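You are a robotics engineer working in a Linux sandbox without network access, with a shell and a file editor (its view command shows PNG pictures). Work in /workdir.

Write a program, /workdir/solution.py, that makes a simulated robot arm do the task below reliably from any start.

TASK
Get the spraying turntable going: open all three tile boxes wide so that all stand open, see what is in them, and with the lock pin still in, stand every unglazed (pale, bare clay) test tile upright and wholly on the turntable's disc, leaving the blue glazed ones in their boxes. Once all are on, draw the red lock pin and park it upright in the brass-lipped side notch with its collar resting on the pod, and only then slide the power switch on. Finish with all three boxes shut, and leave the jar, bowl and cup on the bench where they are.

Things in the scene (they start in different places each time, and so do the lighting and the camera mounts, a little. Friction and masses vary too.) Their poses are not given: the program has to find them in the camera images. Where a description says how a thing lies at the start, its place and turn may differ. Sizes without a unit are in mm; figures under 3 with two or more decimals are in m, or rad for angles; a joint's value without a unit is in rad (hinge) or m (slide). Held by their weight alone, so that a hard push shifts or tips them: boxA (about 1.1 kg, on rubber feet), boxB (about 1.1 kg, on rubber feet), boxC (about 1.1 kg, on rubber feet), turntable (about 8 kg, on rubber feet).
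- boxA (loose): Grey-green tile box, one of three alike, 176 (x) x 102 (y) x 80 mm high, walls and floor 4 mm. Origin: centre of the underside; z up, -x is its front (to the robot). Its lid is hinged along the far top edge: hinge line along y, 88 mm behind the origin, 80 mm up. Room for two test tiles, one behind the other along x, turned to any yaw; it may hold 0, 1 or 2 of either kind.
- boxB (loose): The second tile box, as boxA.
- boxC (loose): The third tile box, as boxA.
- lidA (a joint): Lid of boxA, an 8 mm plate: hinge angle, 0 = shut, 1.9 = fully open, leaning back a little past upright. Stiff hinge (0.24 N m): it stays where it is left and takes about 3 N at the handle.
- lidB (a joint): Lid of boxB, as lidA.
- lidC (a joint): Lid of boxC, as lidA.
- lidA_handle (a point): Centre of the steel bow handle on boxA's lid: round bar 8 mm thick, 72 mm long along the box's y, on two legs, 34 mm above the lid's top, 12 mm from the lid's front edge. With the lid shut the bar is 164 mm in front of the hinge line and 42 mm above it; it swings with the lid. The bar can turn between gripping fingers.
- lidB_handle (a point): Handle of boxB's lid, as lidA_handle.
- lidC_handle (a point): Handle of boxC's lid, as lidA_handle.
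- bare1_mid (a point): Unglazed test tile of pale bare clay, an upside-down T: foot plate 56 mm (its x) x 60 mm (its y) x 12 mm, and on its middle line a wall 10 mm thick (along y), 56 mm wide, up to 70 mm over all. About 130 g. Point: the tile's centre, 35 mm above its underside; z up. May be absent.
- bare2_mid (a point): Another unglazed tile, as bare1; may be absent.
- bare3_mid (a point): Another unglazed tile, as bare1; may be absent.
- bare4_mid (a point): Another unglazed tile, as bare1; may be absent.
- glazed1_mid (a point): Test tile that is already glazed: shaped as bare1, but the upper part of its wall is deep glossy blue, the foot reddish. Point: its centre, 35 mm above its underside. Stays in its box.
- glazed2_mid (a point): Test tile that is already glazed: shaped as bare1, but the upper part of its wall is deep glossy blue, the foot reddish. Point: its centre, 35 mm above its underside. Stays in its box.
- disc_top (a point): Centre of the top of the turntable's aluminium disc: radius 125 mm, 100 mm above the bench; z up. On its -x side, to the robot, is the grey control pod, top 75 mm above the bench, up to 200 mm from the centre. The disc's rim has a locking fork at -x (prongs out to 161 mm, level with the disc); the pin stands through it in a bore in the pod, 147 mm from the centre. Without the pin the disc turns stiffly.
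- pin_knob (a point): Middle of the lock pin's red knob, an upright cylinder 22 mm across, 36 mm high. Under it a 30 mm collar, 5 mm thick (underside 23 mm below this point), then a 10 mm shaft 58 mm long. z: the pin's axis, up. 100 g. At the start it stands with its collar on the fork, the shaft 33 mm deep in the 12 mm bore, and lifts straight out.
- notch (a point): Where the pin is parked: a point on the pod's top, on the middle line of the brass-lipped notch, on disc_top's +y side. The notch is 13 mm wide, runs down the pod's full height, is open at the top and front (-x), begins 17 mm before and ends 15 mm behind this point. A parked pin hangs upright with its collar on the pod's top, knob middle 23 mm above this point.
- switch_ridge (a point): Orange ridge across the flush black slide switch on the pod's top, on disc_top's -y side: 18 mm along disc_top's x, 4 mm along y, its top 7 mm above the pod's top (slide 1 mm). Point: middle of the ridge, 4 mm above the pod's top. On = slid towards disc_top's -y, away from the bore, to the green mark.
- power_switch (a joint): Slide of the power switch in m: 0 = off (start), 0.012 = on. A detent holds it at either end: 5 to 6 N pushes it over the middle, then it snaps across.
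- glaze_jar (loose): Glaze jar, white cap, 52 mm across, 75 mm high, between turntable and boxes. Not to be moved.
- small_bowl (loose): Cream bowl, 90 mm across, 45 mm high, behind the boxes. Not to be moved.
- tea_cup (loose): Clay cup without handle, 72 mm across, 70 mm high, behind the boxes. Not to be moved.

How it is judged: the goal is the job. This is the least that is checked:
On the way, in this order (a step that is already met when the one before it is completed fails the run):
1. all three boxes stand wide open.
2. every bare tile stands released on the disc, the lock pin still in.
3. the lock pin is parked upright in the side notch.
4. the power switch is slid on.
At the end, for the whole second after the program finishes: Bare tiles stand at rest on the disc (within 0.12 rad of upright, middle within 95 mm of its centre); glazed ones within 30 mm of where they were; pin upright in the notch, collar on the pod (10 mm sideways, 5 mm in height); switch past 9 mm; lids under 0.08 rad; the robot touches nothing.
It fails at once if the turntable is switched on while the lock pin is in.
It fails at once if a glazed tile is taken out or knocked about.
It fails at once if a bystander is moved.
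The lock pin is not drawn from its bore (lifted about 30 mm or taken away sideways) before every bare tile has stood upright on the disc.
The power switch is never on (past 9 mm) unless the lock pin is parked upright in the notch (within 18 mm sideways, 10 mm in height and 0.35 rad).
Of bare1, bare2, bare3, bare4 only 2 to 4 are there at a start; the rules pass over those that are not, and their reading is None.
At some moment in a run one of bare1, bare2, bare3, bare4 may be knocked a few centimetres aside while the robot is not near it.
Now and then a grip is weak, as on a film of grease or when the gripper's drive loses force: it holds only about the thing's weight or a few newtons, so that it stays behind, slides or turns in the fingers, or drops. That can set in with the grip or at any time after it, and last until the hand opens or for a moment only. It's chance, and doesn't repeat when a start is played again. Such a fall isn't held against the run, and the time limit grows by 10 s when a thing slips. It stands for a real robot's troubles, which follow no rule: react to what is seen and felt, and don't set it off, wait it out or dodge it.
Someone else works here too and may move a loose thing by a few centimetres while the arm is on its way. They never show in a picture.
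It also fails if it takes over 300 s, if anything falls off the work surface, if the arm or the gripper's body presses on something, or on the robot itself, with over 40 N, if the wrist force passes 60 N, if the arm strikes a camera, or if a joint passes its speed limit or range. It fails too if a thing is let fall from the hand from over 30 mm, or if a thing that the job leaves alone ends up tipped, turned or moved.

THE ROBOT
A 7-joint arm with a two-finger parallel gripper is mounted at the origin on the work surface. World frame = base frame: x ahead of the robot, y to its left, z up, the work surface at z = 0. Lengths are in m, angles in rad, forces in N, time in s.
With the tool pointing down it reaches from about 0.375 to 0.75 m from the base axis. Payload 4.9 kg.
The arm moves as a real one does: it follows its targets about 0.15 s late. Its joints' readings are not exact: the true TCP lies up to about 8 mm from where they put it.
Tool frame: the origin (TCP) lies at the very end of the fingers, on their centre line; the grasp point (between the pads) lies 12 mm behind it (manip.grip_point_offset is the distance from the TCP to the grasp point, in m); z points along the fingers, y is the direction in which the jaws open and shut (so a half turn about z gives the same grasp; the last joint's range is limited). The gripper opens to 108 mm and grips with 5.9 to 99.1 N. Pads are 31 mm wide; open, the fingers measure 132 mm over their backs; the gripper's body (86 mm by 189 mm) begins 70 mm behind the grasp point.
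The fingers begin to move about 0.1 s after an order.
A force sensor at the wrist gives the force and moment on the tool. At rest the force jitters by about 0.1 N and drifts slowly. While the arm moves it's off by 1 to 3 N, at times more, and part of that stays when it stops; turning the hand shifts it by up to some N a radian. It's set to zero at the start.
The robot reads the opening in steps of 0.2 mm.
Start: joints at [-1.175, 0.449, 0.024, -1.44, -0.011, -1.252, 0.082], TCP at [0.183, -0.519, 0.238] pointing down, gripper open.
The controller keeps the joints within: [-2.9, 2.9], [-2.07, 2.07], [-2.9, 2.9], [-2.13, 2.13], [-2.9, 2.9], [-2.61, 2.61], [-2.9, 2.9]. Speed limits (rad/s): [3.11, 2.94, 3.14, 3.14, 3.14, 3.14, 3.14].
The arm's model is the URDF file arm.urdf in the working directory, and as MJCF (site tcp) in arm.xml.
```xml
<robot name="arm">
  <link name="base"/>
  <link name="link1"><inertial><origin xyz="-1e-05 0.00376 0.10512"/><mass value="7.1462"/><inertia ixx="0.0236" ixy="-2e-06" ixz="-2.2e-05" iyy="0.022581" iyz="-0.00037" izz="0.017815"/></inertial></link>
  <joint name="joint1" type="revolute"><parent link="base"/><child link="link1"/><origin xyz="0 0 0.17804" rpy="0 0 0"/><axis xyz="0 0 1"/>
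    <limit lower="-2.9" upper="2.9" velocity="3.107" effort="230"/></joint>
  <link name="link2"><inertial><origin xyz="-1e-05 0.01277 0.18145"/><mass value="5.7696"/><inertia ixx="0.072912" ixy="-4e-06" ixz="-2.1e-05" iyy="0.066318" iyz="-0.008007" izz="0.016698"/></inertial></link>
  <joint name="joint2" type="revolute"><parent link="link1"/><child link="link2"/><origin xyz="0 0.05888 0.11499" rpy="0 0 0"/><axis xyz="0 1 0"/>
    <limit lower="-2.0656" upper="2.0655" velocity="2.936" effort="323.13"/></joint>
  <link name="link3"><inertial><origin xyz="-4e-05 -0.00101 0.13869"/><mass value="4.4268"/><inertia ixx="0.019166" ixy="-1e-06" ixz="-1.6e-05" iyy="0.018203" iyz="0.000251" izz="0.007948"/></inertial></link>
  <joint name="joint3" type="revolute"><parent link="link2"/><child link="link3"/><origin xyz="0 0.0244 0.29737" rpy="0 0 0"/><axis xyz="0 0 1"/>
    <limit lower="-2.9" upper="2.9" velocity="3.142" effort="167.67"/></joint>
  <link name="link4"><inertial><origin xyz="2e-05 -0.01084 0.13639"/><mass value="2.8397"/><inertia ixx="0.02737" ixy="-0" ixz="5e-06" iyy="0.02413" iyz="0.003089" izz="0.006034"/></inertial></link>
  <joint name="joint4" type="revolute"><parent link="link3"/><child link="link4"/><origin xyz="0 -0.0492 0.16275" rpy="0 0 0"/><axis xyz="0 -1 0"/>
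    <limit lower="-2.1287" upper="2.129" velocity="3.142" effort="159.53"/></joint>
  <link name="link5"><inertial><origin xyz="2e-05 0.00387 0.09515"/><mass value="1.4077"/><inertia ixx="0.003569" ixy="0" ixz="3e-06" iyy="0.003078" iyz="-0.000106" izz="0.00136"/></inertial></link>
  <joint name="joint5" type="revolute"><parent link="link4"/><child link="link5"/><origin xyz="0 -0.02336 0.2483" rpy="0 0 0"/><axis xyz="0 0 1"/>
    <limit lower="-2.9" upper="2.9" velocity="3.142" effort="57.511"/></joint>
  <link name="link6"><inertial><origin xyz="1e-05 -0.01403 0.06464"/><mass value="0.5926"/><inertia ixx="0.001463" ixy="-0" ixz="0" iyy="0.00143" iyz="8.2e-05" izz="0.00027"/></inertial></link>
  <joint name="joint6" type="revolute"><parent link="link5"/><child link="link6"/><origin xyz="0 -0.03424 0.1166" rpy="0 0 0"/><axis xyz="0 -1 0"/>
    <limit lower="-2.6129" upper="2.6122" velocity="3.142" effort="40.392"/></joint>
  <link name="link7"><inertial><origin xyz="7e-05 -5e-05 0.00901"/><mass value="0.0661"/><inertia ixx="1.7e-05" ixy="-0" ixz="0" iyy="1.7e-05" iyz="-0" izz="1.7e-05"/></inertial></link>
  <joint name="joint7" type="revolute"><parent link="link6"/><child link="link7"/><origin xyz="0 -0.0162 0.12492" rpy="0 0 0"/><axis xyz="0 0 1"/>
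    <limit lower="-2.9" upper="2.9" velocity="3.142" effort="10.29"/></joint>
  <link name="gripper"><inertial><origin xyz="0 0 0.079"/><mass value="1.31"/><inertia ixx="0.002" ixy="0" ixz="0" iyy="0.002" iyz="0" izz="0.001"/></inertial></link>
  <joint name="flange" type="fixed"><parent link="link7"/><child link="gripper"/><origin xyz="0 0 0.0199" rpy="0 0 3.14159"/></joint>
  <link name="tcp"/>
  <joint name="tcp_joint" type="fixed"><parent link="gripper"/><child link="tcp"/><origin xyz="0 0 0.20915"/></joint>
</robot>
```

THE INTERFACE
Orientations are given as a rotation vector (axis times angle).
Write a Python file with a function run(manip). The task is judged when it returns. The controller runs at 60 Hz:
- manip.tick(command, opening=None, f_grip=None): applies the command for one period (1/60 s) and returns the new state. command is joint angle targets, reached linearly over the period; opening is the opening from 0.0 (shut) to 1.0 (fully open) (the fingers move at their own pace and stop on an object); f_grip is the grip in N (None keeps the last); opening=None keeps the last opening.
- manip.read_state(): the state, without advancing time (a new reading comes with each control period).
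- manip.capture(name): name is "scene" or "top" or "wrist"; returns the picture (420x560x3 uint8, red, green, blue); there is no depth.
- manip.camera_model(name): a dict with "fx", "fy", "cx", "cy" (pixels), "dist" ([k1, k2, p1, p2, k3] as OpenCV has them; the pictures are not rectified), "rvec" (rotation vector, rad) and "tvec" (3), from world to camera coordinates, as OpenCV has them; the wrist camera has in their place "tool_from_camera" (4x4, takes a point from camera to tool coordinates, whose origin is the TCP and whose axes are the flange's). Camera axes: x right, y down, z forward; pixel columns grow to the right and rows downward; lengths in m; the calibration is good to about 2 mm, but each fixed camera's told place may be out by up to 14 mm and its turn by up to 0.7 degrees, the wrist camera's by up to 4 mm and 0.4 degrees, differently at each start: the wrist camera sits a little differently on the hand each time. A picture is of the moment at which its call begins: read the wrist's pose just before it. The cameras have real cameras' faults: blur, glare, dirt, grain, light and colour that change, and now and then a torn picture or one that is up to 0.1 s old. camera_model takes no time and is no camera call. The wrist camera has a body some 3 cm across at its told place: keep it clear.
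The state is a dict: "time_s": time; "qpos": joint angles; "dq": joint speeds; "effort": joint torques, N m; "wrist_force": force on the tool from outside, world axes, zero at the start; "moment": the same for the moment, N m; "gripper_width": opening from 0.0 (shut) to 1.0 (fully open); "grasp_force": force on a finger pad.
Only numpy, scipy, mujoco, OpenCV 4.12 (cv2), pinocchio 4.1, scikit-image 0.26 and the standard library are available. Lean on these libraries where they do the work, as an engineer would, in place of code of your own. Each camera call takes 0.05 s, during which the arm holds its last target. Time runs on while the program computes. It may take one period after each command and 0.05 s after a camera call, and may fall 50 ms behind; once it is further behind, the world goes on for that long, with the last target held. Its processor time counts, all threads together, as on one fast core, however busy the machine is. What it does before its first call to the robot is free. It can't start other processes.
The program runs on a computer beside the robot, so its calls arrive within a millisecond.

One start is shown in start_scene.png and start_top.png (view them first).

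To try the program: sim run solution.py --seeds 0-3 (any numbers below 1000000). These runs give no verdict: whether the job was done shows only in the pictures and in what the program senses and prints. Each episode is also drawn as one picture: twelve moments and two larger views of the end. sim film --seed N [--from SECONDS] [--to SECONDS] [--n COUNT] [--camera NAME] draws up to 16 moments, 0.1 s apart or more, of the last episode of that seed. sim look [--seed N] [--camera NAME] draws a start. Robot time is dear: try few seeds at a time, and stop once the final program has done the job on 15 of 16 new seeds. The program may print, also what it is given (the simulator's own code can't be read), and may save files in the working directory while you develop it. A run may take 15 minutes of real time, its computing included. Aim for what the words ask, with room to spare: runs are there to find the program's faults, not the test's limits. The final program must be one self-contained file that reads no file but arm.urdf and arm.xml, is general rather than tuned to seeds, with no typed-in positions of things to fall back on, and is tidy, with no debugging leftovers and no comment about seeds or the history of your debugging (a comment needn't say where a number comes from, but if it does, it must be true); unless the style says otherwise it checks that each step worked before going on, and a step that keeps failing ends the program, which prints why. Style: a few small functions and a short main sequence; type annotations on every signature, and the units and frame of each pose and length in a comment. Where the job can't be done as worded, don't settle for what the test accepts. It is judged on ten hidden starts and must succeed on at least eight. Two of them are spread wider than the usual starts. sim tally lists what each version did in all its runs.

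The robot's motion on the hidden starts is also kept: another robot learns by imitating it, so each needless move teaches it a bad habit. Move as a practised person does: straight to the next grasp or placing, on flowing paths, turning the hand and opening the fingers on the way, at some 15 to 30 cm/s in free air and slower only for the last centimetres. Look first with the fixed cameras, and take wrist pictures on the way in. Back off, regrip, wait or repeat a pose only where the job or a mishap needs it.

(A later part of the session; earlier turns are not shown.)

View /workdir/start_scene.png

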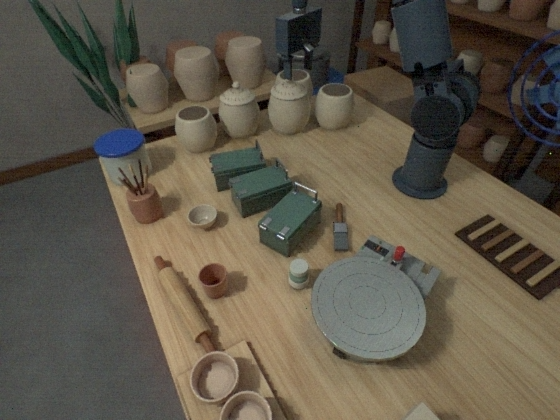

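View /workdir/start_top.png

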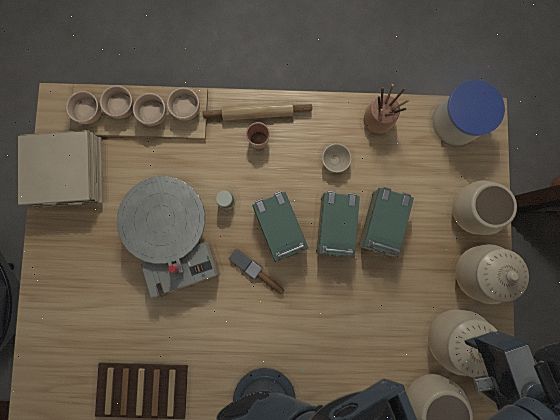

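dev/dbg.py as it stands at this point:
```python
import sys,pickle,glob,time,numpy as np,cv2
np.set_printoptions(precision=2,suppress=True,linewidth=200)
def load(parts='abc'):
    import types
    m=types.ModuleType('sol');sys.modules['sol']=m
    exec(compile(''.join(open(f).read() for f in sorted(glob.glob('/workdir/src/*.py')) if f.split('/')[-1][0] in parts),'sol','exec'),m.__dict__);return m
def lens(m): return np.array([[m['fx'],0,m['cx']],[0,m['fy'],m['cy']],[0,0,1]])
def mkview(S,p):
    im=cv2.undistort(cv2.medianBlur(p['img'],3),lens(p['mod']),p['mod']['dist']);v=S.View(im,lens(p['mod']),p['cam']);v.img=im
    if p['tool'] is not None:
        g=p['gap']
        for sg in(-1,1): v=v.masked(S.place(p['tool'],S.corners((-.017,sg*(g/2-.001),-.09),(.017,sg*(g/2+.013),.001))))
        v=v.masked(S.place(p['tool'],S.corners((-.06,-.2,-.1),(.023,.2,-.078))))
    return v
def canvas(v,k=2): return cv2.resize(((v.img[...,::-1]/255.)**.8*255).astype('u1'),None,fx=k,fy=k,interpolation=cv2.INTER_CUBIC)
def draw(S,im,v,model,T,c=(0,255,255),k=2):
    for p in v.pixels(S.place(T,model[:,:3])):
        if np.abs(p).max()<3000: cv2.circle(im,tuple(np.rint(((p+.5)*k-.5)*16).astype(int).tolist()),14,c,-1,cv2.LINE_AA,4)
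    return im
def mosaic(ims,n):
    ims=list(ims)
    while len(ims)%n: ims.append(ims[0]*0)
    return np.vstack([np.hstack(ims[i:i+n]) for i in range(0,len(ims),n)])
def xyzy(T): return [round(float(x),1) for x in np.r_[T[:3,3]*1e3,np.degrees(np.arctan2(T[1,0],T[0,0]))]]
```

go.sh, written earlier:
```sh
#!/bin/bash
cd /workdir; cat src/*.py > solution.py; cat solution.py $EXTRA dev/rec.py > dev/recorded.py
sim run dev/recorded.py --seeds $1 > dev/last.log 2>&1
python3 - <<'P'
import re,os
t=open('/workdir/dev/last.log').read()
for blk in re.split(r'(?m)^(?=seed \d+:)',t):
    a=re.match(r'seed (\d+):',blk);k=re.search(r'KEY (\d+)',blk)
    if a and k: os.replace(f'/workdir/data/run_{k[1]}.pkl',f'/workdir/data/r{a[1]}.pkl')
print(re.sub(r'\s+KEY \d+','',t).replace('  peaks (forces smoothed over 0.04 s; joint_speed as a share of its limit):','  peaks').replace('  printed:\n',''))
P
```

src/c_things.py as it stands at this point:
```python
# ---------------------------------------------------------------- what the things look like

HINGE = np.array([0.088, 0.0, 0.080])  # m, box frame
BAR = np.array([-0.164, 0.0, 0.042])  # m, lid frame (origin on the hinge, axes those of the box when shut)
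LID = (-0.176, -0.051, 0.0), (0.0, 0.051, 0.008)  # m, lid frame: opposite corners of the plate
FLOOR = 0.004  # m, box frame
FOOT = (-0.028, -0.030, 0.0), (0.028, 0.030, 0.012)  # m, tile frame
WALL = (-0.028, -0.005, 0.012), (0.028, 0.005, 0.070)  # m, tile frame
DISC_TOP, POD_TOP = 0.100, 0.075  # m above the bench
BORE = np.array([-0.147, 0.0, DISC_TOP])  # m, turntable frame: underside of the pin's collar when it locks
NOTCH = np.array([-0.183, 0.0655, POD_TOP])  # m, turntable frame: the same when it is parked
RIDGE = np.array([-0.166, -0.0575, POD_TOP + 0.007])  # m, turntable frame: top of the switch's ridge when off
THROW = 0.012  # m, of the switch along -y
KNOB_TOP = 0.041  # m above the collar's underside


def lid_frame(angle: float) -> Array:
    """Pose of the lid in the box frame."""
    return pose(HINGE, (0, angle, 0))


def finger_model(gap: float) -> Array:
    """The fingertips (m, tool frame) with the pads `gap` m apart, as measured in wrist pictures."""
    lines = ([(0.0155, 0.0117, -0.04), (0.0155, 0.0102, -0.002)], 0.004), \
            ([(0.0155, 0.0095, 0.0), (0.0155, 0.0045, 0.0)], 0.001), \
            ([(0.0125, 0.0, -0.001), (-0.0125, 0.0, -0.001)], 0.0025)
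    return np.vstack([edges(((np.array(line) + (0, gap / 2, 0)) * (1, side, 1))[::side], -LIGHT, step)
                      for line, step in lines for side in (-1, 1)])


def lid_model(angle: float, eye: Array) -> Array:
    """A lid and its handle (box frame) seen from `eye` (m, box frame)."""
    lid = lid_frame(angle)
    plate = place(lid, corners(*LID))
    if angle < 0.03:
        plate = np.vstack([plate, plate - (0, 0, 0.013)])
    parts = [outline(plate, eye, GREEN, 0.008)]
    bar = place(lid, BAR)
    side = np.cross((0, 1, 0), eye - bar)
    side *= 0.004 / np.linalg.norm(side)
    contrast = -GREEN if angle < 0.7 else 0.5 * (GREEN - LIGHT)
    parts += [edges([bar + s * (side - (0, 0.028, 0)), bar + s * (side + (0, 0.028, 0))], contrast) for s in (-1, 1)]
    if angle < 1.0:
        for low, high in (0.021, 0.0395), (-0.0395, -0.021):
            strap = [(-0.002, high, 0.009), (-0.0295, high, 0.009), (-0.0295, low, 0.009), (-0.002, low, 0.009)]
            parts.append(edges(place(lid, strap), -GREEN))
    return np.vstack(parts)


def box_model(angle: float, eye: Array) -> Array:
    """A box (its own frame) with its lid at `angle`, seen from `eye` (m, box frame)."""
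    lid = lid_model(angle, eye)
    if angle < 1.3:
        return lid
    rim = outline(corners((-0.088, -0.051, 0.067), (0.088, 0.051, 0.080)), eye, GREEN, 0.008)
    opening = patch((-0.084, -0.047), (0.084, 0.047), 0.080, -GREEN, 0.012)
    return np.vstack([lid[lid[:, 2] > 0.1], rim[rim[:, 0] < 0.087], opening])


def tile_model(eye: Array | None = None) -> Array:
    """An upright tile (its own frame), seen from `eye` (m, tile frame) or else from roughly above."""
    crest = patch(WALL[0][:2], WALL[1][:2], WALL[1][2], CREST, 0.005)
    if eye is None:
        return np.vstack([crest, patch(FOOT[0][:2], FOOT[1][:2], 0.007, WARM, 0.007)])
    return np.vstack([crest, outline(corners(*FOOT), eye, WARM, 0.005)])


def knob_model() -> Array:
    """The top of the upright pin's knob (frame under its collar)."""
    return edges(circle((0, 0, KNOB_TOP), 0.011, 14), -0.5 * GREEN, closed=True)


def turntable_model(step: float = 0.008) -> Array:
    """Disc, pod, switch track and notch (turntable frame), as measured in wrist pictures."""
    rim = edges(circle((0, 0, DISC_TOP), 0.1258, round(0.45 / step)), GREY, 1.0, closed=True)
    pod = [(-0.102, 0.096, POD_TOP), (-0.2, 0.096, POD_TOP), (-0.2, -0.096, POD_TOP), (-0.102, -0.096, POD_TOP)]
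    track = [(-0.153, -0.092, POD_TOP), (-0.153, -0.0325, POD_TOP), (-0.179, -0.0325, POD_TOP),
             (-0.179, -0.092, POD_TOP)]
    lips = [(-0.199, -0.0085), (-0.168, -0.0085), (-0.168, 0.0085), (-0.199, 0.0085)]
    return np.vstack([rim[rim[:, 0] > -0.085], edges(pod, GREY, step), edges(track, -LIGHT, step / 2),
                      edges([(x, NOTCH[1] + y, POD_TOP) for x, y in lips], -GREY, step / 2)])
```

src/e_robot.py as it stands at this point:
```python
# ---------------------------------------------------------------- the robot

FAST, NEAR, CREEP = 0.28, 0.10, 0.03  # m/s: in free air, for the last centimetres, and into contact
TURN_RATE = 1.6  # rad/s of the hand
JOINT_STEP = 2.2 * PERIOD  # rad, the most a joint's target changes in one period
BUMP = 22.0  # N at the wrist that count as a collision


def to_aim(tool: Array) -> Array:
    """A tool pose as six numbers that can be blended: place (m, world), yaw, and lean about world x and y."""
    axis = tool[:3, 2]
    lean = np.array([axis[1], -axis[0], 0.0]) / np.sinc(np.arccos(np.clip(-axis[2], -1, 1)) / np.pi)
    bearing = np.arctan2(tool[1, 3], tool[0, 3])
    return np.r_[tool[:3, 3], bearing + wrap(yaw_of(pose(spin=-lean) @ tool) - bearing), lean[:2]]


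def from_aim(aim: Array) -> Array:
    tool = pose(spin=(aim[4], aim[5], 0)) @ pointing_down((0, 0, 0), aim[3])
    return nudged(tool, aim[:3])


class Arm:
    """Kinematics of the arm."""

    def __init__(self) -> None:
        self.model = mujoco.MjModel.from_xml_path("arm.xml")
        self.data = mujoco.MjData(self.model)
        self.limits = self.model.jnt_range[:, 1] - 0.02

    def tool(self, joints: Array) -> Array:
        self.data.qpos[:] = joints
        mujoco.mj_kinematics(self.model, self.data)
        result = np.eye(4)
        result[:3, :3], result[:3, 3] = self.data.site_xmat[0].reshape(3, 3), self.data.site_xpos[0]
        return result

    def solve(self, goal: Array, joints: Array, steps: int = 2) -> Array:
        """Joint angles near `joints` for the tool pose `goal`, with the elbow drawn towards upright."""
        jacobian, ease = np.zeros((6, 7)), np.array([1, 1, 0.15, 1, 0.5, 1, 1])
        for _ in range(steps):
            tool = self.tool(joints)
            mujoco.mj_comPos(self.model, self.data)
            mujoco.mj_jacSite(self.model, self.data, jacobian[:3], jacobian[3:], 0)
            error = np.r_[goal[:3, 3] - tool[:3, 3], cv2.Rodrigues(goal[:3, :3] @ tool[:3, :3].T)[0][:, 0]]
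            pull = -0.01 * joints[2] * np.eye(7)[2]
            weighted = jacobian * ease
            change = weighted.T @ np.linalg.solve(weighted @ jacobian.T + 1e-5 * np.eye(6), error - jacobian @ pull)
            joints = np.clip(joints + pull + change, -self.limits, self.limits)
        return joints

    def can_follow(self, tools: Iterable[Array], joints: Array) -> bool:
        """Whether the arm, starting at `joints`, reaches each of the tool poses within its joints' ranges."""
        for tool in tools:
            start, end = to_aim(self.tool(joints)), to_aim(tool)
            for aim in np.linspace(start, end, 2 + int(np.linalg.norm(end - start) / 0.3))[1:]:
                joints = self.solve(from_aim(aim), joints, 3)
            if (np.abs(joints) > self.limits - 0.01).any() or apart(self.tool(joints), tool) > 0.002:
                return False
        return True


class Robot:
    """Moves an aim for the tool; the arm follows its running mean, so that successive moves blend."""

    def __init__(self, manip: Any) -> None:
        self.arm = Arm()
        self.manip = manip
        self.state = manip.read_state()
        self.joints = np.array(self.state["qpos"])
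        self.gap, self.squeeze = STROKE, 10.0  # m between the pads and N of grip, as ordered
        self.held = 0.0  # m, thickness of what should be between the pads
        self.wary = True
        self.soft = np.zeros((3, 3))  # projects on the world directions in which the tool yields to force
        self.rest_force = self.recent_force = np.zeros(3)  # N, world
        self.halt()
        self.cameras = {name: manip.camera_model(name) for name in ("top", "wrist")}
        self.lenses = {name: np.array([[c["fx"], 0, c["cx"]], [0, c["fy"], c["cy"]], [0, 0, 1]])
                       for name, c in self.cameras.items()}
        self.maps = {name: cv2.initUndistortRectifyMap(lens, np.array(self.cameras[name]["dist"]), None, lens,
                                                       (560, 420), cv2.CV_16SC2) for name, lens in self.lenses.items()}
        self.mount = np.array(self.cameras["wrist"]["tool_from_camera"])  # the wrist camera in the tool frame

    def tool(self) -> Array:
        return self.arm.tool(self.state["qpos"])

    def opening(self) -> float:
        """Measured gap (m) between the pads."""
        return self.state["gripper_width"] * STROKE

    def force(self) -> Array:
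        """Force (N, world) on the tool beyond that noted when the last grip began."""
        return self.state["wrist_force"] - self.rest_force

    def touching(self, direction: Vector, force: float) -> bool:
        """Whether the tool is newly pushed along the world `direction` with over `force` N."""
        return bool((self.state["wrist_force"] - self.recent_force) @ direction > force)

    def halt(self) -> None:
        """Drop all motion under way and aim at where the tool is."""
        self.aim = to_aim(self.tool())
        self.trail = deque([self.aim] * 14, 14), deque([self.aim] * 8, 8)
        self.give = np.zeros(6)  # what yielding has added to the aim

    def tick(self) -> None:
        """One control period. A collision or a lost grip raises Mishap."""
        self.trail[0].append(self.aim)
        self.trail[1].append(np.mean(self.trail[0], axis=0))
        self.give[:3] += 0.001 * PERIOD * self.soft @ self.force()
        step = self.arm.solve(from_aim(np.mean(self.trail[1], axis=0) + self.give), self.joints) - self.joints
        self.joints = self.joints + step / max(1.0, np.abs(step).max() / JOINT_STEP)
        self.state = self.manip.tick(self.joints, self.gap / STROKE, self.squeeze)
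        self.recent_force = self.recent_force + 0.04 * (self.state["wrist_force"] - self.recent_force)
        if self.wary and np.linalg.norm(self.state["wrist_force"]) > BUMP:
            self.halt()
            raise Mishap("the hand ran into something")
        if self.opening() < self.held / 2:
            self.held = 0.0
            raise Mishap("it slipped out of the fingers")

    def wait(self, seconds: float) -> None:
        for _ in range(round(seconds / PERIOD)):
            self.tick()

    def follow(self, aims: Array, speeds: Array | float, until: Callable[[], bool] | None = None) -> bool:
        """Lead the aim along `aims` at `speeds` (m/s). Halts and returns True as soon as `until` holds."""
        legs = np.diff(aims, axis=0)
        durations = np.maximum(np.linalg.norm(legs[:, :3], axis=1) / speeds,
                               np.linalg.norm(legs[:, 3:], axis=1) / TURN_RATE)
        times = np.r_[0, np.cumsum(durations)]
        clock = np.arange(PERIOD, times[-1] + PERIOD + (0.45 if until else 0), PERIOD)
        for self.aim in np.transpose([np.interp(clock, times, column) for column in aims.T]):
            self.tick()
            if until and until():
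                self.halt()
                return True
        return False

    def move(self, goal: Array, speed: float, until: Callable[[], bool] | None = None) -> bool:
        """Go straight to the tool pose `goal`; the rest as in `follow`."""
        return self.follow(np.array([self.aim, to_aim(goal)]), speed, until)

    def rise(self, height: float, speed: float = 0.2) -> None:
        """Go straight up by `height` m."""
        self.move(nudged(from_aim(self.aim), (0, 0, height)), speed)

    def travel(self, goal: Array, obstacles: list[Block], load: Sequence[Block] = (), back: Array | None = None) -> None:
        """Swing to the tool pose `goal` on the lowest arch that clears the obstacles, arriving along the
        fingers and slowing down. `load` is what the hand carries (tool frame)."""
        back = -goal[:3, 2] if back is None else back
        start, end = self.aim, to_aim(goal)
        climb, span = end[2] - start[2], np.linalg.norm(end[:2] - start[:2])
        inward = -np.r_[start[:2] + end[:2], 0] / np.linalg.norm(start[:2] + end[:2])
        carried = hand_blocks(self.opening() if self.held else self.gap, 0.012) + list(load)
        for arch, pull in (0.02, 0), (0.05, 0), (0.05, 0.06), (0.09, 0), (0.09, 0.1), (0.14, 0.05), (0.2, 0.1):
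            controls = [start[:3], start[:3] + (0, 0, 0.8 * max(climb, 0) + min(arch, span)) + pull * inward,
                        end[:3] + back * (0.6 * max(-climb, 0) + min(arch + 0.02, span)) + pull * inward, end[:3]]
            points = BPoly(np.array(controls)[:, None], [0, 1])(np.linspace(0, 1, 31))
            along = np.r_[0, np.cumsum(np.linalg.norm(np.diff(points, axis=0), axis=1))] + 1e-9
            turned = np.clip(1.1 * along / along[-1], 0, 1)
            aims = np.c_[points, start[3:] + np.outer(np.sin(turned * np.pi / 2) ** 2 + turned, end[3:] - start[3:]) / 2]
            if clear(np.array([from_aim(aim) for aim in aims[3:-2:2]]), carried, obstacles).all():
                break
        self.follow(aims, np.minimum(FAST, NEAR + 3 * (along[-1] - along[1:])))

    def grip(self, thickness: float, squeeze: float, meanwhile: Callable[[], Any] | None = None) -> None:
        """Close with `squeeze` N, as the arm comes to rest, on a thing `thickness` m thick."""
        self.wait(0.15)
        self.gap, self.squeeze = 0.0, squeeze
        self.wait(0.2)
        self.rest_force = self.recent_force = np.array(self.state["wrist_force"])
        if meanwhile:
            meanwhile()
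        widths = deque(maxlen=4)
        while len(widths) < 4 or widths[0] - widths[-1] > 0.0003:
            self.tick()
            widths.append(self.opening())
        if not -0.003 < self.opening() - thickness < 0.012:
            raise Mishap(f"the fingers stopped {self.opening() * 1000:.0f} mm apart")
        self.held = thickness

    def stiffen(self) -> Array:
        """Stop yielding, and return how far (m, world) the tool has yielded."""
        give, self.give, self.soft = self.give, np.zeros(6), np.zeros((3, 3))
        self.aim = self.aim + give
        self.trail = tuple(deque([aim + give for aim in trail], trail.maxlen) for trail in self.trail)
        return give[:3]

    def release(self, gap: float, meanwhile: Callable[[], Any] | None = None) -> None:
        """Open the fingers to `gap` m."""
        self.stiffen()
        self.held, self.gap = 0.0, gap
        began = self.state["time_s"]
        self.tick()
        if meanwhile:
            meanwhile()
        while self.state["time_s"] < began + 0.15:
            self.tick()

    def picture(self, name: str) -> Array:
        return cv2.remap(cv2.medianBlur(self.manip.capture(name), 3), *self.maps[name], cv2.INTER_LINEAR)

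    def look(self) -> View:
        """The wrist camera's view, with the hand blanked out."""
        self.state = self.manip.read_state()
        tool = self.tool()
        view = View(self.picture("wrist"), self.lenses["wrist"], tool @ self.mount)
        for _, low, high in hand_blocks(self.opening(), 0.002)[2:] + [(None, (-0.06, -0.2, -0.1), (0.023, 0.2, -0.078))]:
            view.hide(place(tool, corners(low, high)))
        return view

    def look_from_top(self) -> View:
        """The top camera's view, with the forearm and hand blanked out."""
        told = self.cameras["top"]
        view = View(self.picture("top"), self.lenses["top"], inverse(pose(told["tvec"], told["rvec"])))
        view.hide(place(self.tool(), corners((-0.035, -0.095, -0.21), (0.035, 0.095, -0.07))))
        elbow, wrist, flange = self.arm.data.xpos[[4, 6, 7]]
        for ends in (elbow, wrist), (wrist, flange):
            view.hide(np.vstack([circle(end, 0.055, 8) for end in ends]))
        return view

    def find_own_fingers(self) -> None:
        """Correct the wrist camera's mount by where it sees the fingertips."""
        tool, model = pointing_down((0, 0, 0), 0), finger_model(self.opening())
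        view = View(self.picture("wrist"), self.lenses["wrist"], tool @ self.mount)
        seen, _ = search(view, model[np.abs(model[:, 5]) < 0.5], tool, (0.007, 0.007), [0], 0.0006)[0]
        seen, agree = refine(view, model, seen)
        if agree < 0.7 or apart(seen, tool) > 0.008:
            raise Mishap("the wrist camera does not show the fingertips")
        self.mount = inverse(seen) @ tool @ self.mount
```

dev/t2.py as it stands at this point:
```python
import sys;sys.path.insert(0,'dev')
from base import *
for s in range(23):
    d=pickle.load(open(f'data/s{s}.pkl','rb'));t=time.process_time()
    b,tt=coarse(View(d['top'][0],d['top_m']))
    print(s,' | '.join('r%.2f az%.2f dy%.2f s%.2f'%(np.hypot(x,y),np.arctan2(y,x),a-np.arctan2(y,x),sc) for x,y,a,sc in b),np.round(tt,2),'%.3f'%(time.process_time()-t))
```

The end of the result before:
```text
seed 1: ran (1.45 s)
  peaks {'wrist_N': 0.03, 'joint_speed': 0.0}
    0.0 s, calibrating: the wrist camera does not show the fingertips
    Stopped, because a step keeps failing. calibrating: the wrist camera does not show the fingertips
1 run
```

```bash
cd /workdir; python3 - <<'E'
s=open('src/c_things.py').read()
s=s.replace('''    """The fingertips (m, tool frame) with the pads `gap` m apart, as measured in wrist pictures."""
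    lines = ([(0.0155, 0.0117, -0.04), (0.0155, 0.0102, -0.002)], 0.004), \\
            ([(0.0155, 0.0095, 0.0), (0.0155, 0.0045, 0.0)], 0.001), \\
            ([(0.0125, 0.0, -0.001), (-0.0125, 0.0, -0.001)], 0.0025)
    return np.vstack([edges(((np.array(line) + (0, gap / 2, 0)) * (1, side, 1))[::side], -LIGHT, step)''','''    """The fingertips, `gap` m apart, as measured in wrist pictures (m, tool frame turned about x to have z up)."""
    lines = [([(0.0155, 0.0117, 0.04), (0.0155, 0.0102, 0.002)], 0.004),
             ([(0.0155, 0.0095, 0.0), (0.0155, 0.0045, 0.0)], 0.001),
             ([(0.0125, 0.0, 0.001), (-0.0125, 0.0, 0.001)], 0.0025)]
    return np.vstack([edges(((np.array(line) + (0, gap / 2, 0)) * (1, -side, 1))[::side], -LIGHT, step)''')
open('src/c_things.py','w').write(s)
s=open('src/e_robot.py').read()
s=s.replace("< 0.5], tool, (0.007","< 0.5], pose(), (0.007").replace("apart(seen, tool) > 0.008","apart(seen, pose()) > 0.008").replace("self.mount = inverse(seen) @ tool @ self.mount","self.mount = inverse(seen @ tool) @ tool @ self.mount")
open('src/e_robot.py','w').write(s)
E
cat > dev/t15.py <<'E'
from dbg import *
S=load('abcde');out=[]
class M:
    def __init__(s,d): s.d=d
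    def read_state(s): return s.d['state']
    def camera_model(s,n): return s.d[n+'_m']
    def capture(s,n): return s.d[n][0]
for s in range(23):
    r=S.Robot(M(pickle.load(open(f'data/s{s}.pkl','rb'))));m=r.mount.copy();r.find_own_fingers();D=r.mount@np.linalg.inv(m);out.append(xyzy(D))
print(np.array(out)[:5],np.mean(out,0),np.std(out,0))
E
python3 dev/t15.py && dev/go.sh 1 && python3 dev/show.py 1 ev
```

```text
[[ 2.8 -1.6  1.6  0.8]
 [ 2.   2.   1.   0.4]
 [ 3.3 -1.5 -0.2  0.1]
 [ 1.6 -1.2  3.7  0.1]
 [-0.3 -0.8 -2.4  0.4]] [ 1.   -0.61  1.28  0.22] [1.58 1.49 1.65 0.22]
seed 1: ran (42.19 s, 0.12 s of it while the program computed)
  peaks {'wrist_N': 20.91, 'joint_speed': 0.49}
    40.7 s, parking the pin: the hand ran into something
    Stopped, because a step keeps failing. parking the pin: the hand ran into something
seed 1 drawn, picture: /workdir/pics/film_35_1.png
1 run

  0.00    pic0 wrist fit n=50 (-2.0 2.0 1.0 0.4) score [0.99] agree 1.00
  0.00    pic1 top fit n=114 (494.9 -357.2 -0.0 -36.6) score [0.79] agree 0.97
  0.00    pic1 top fit n=114 (554.6 -205.7 -0.0 -20.4) score [0.81] agree 0.99
  0.00    pic1 top fit n=114 (583.7 -17.2 -0.0 4.1) score [0.84] agree 0.99
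  0.00    pic1 top fit n=146 (503.3 361.3 -0.0 28.7) score [0.89] agree 0.98
  1.88    pic2 wrist fit n=114 (509.0 -371.2 -1.7 -36.1) score [0.83] agree 0.69
  2.26    pic3 wrist fit n=114 (508.0 -371.9 0.7 -36.8) score [0.7] agree 0.66
  7.24    pic4 wrist fit n=114 (565.9 -218.3 0.2 -20.0) score [0.8] agree 0.63
  7.54    pic5 wrist fit n=114 (566.2 -218.9 0.4 -20.3) score [0.76] agree 0.75
 12.62    pic6 wrist fit n=114 (592.9 -28.3 1.3 4.2) score [0.83] agree 0.76
 12.93    pic7 wrist fit n=114 (593.4 -29.1 0.5 4.1) score [0.81] agree 0.77
 16.09    pic8 top fit n=171 (495.1 -356.1 0.7 -36.7) score [0.61] agree 0.67
 16.09    pic8 top fit n=72 (528.0 -380.1 4.7 36.3) score [0.68, 0.17] agree 0.93
 16.09    pic8 top fit n=72 (483.6 -333.9 4.7 54.8) score [0.68, 0.17] agree 0.23
 16.09 find_tiles -> (40.7 0.4 -0.0 73.0)b [16 ms]
 16.09    pic8 top fit n=171 (556.5 -206.6 0.4 -20.3) score [0.63] agree 0.71
 16.09    pic8 top fit n=72 (592.7 -219.4 4.4 129.0) score [0.73, 0.6] agree 0.96
 16.09    pic8 top fit n=72 (516.9 -187.6 4.4 -8.6) score [0.73, 0.6] agree 0.89
 16.09 find_tiles -> (38.4 0.6 -0.0 149.3)G (-43.7 4.2 0.0 11.7)b [12 ms]
 17.39    pic9 wrist fit n=171 (592.8 -28.9 3.0 4.0) score [0.63] agree 0.57
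 17.39    pic9 wrist fit n=72 (634.2 -23.7 7.0 128.6) score [0.81, 0.21] agree 0.68
 17.39    pic9 wrist fit n=72 (579.2 -29.7 7.0 75.1) score [0.81, 0.21] agree 0.08
 17.39 find_tiles -> (41.7 2.3 -0.0 124.6)G [8 ms]
 17.39 plan_grasp -> tile (526.6 -199.8 4.4 -8.6) [0.0, 0.0, 0.0, 0.0, 32.0, 32.0] [8 ms]
 19.09    pic10 wrist fit n=172 (553.0 -214.2 2.0 -19.9) score [0.28] agree 0.67
 19.09    pic10 wrist fit n=72 (527.0 -201.7 6.0 -10.2) score [0.81] agree 0.75
 19.09 find_tiles -> (15.0 -1.3 -0.0 9.7)b [8 ms]
 20.18    pic11 top fit n=146 (503.3 361.1 1.3 28.7) score [0.88] agree 0.96
 20.91 plan_spot -> (35.0 35.0 100.0 0.0) [3 ms]
 23.49    pic12 wrist fit n=42 (506.9 348.4 1.3 28.8) score [0.17] agree 0.47
 24.64    pic13 top fit n=171 (495.2 -356.4 0.7 -36.8) score [0.61] agree 0.70
 24.64    pic13 top fit n=72 (527.8 -380.6 4.7 36.0) score [0.68, 0.17] agree 0.91
 24.64    pic13 top fit n=72 (483.7 -334.0 4.7 54.7) score [0.68, 0.17] agree 0.22
 24.64 find_tiles -> (40.6 0.1 -0.0 72.8)b [8 ms]
 24.64    pic13 top fit n=171 (555.4 -206.0 2.0 -20.3) score [0.64] agree 0.71
 24.64    pic13 top fit n=72 (592.2 -218.9 6.0 130.0) score [0.7, 0.17] agree 0.91
 24.64    pic13 top fit n=72 (539.0 -198.3 6.0 29.2) score [0.7, 0.17] agree 0.19
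 24.64 find_tiles -> (39.0 0.7 -0.0 150.2)G [8 ms]
 24.64    pic13 top fit n=172 (583.8 -17.5 3.0 3.8) score [0.64] agree 0.77
 24.64    pic13 top fit n=72 (624.3 -11.4 7.0 129.2) score [0.63, 0.13] agree 0.78
 24.64    pic13 top fit n=72 (572.6 -22.7 7.0 144.8) score [0.63, 0.13] agree 0.14
 24.64 find_tiles -> (40.8 3.4 -0.0 125.5)G [12 ms]
 25.04 plan_grasp -> tile (540.5 -396.2 4.7 36.0) [10.0, -24.0, 0.0, 0.0, 19.0, 40.0] [11 ms]
 28.27    pic14 wrist fit n=171 (506.8 -372.6 -0.2 -36.9) score [0.32] agree 0.55
 28.27    pic14 wrist fit n=72 (542.9 -396.0 3.8 37.9) score [0.58] agree 0.50
 28.27 find_tiles -> (2.3 2.9 -0.0 74.8)b [8 ms]
 29.39    pic15 top fit n=146 (503.3 360.9 1.3 28.7) score [0.91] agree 0.99
 29.39    pic15 top fit n=72 (515.5 407.4 101.3 27.1) score [0.71] agree 0.82
 29.39 find_tiles -> (33.0 34.9 -0.0 -1.5)b [28 ms]
 30.24 plan_spot -> (-35.0 35.0 100.0 90.0) [6 ms]
 33.38    pic16 wrist fit n=146 (506.4 347.8 -2.4 29.3) score [0.61] agree 0.64
 34.49    pic17 top fit n=171 (495.1 -356.4 -0.2 -36.7) score [0.6] agree 0.68
 34.49    pic17 top fit n=72 (538.9 -390.4 3.8 52.4) score [0.23, 0.14] agree 0.18
 34.49    pic17 top fit n=72 (479.4 -340.1 3.8 53.4) score [0.23, 0.14] agree 0.30
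 34.49 find_tiles ->  [10 ms]
 34.49    pic17 top fit n=171 (555.3 -206.0 2.0 -20.3) score [0.63] agree 0.70
 34.49    pic17 top fit n=72 (592.1 -219.1 6.0 130.3) score [0.7, 0.18] agree 0.90
 34.49    pic17 top fit n=72 (540.1 -198.1 6.0 28.2) score [0.7, 0.18] agree 0.18
 34.49 find_tiles -> (39.1 0.5 -0.0 150.6)G [8 ms]
 34.49    pic17 top fit n=172 (583.7 -17.5 3.0 3.8) score [0.64] agree 0.76
 34.49    pic17 top fit n=72 (625.0 -11.7 7.0 128.6) score [0.57, 0.16] agree 0.76
 34.49    pic17 top fit n=72 (573.0 -20.3 7.0 145.0) score [0.57, 0.16] agree 0.13
 34.49 find_tiles -> (41.6 3.1 -0.0 124.8)G [12 ms]
 36.02    pic18 wrist fit n=146 (506.1 350.8 0.4 30.4) score [0.49] agree 0.60
 36.31    pic19 wrist fit n=146 (506.6 350.6 1.5 30.0) score [0.57] agree 0.67
 40.74 MISHAP in park_pin: the hand ran into something
```

```bash
cd /workdir; python3 dev/show.py 1 sum; python3 dev/show.py 1 tk 36.8 41 5;python3 dev/show.py 1 pics
```

View /workdir/pics/a.png

```text
  0.19-  2.26 open_box/take_handle/approach            F  4.0 dq1.22
  2.33-  2.79 open_box/take_handle/descend             F  1.8 dq0.18
  2.81-  3.33 open_box/take_handle                     F  2.7 dq0.18
  3.34-  4.96 open_box/swing_lid                       F  8.8 dq0.69
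  4.97-  5.81 open_box                                 F  4.1 dq0.68
  5.83-  7.54 open_box/take_handle/approach            F  3.5 dq0.97
  7.61-  8.09 open_box/take_handle/descend             F  2.3 dq0.24
  8.11-  8.62 open_box/take_handle                     F  4.9 dq0.19
  8.64- 10.29 open_box/swing_lid                       F  9.7 dq0.76
 10.31- 11.18 open_box                                 F  4.4 dq0.76
 11.19- 12.93 open_box/take_handle/approach            F  3.3 dq1.09
 12.99- 13.49 open_box/take_handle/descend             F  2.1 dq0.24
 13.51- 14.03 open_box/take_handle                     F  3.5 dq0.20
 14.04- 15.68 open_box/swing_lid                       F  8.5 dq0.80
 15.69- 16.52 open_box                                 F  5.6 dq0.80
 16.54- 17.39 look_inside                              F  2.4 dq1.16
 17.46- 19.09 pick_tile/approach                       F  3.9 dq1.33
 19.16- 19.82 pick_tile/descend                        F  1.2 dq0.21
 19.84- 20.91 pick_tile                                F  5.6 dq0.40
 20.93- 25.04 set_down                                 F 10.8 dq0.51
 25.06- 28.27 pick_tile/approach                       F  4.0 dq0.65
 28.34- 29.04 pick_tile/descend                        F  1.9 dq0.20
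 29.06- 30.24 pick_tile                                F  3.9 dq0.42
 30.26- 34.89 set_down                                 F 10.1 dq0.50
 34.91- 36.31 park_pin/approach                        F  2.9 dq1.56
 36.38- 36.98 park_pin/descend                         F  1.7 dq0.24
 36.99- 40.74 park_pin                                 F 23.7 dq0.43
36.81 [379.2 277.1 138.7] [379.3 277.1 150. ] F [-0.5  0.7 -0.5] w33.9/34 g0.0 park_pin/descend
36.89 [379.2 277.2 132. ] [379.3 277.2 143.3] F [-0.5  0.7  0.3] w33.9/34 g0.0 park_pin/descend
36.98 [379.2 277.2 125.4] [379.3 277.2 136.7] F [-0.5  1.1  0.7] w33.9/34 g0.0 park_pin/descend
37.06 [379.2 277.2 119.2] [379.3 277.2 130.1] F [-0.5  0.7  0.1] w33.9/34 g0.0 park_pin
37.14 [379.2 277.2 114.9] [379.2 277.2 123.6] F [ 0.1  1.  -0.2] w33.9/0 g0.0 park_pin
37.23 [379.2 277.2 112.8] [379.1 277.  118.1] F [0.1 0.8 0. ] w33.9/0 g0.0 park_pin
37.31 [379.2 277.2 112.5] [379.  277.  114.5] F [ 0.3  1.2 -0.4] w27.8/0 g0.0 park_pin
37.39 [379.2 277.2 112.5] [379.3 276.8 113.3] F [-1.2 -0.2 12.9] w21.7/0 g20.0 park_pin
37.48 [379.1 277.  112.7] [379.5 276.8 113.2] F [-2.3 -1.2 16.8] w21.7/0 g20.0 park_pin
37.56 [378.9 276.8 114.4] [379.5 276.8 113.2] F [-1.8 -0.7 14.6] w21.7/0 g20.0 park_pin
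37.64 [378.8 276.7 118.5] [379.4 276.9 113.5] F [ 0.7  0.3 -1.4] w21.7/0 g20.0 park_pin
37.73 [378.9 276.7 124.5] [378.4 276.3 115.1] F [ 0.5  1.  -2. ] w21.7/0 g20.0 park_pin
37.81 [378.9 276.7 131.2] [378.2 276.1 119.6] F [ 0.7  0.8 -1.6] w21.7/0 g20.0 park_pin
37.89 [378.9 276.6 137.8] [378.6 276.4 126.2] F [ 0.5  0.9 -0.5] w21.7/0 g20.0 park_pin
37.98 [378.9 276.6 145. ] [378.9 276.7 133.2] F [-0.1  1.4 -1. ] w21.7/0 g20.0 park_pin
38.06 [378.9 276.6 154.1] [378.9 276.7 140.3] F [-0.3  1.3 -1.7] w21.7/0 g20.0 park_pin
38.14 [378.9 276.7 165.1] [378.8 276.6 148.1] F [-0.5  1.  -0.9] w21.7/0 g20.0 park_pin
38.23 [377.2 277.7 177.4] [378.8 276.6 157.8] F [ 0.9  0.9 -1.6] w21.7/0 g20.0 park_pin
38.31 [370.2 282.  189. ] [378.3 276.9 169. ] F [ 0.3  0.4 -1.1] w21.7/0 g20.0 park_pin
38.39 [357.1 290.1 197. ] [375.  278.8 180.7] F [ 1.3  0.  -0.4] w21.7/0 g20.0 park_pin
38.48 [341.3 299.9 199.1] [366.4 284.3 190.8] F [ 0.6  0.1 -0.4] w21.7/0 g20.0 park_pin
38.56 [328.3 307.9 194.8] [353.6 293.6 197.3] F [1.5 1.6 0.4] w21.7/0 g20.0 park_pin
38.64 [320.3 312.8 186.9] [339.1 302.8 198. ] F [-0.1  2.   0.1] w21.7/0 g20.0 park_pin
38.73 [316.6 315.1 177.9] [327.6 309.9 193.3] F [-1.3  1.3 -0.1] w21.7/0 g20.0 park_pin
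38.81 [315.5 315.8 169.2] [320.6 314.  185.6] F [0.3 1.4 0.2] w21.7/0 g20.0 park_pin
38.89 [315.3 315.9 161.3] [317.3 315.4 176.3] F [-0.9  1.1 -1.7] w21.7/0 g12.0 park_pin
38.98 [315.3 315.9 155. ] [316.1 315.6 167.2] F [-0.8  1.3 -0.8] w21.7/0 g12.0 park_pin
39.06 [315.3 315.9 150.3] [315.8 315.4 159.4] F [-0.4  1.3 -1.8] w21.7/0 g12.0 park_pin
39.14 [315.3 315.9 146.8] [315.6 315.4 153.6] F [-0.3  0.9 -1.2] w21.7/0 g12.0 park_pin
39.23 [315.3 315.9 143.5] [315.6 315.6 149.4] F [ 0.   1.4 -0.7] w21.7/0 g12.0 park_pin
39.31 [315.3 315.9 140.2] [315.6 315.8 146. ] F [-0.4  1.2 -0.6] w21.7/0 g12.0 park_pin
39.39 [315.3 315.9 136.8] [315.6 315.9 142.7] F [-0.5  1.2 -0.6] w21.7/0 g12.0 park_pin
39.48 [315.3 315.9 133.5] [315.5 315.9 139.4] F [ 0.   1.5 -0.9] w21.7/0 g12.0 park_pin
39.56 [315.3 315.9 130.2] [315.5 315.9 136. ] F [-0.   0.7 -0.6] w21.7/0 g12.0 park_pin
39.64 [315.3 315.9 126.8] [315.4 315.9 132.6] F [ 0.5  1.  -0.5] w21.7/0 g12.0 park_pin
39.73 [315.3 315.9 123.5] [315.4 315.9 129.2] F [ 0.1  1.2 -0.7] w21.7/0 g12.0 park_pin
39.81 [315.3 315.9 120.2] [315.4 315.9 125.8] F [ 0.2  1.4 -0.5] w21.7/0 g12.0 park_pin
39.89 [315.3 315.9 116.8] [315.4 315.9 122.5] F [-0.2  0.7 -0.8] w21.7/0 g12.0 park_pin
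39.98 [315.3 315.9 113.5] [315.4 315.9 119.2] F [ 0.2  0.4 -0.7] w21.7/0 g12.0 park_pin
40.06 [315.3 315.9 110.2] [315.4 315.9 115.8] F [-0.   0.5 -0.9] w21.7/0 g12.0 park_pin
40.14 [315.3 315.9 106.8] [315.4 315.9 112.5] F [-0.2  1.5 -0.9] w21.7/0 g12.0 park_pin
40.23 [315.3 315.9 103.5] [315.4 315.9 109.1] F [ 0.1  1.6 -0.9] w21.7/0 g12.0 park_pin
40.31 [315.3 315.9 100.2] [315.4 315.9 105.8] F [ 0.4  1.1 -0.7] w21.7/0 g12.0 park_pin
40.39 [315.3 315.9  96.8] [315.4 315.9 102.5] F [ 0.1  1.1 -0.3] w21.7/0 g12.0 park_pin
40.48 [315.3 315.9  93.5] [315.4 315.9  99.1] F [ 0.1  0.8 -0.9] w21.7/0 g12.0 park_pin
40.56 [315.3 315.9  90.2] [315.4 315.9  95.8] F [ 0.1  0.5 -0.9] w21.7/0 g12.0 park_pin
40.64 [315.3 315.9  86.8] [315.4 315.9  92.5] F [ 0.2  0.7 -1. ] w21.7/0 g12.0 park_pin
40.73 [315.3 315.9  83.6] [315.4 315.9  89.2] F [ 0.6 -2.9 12.8] w21.7/0 g12.0 park_pin
```

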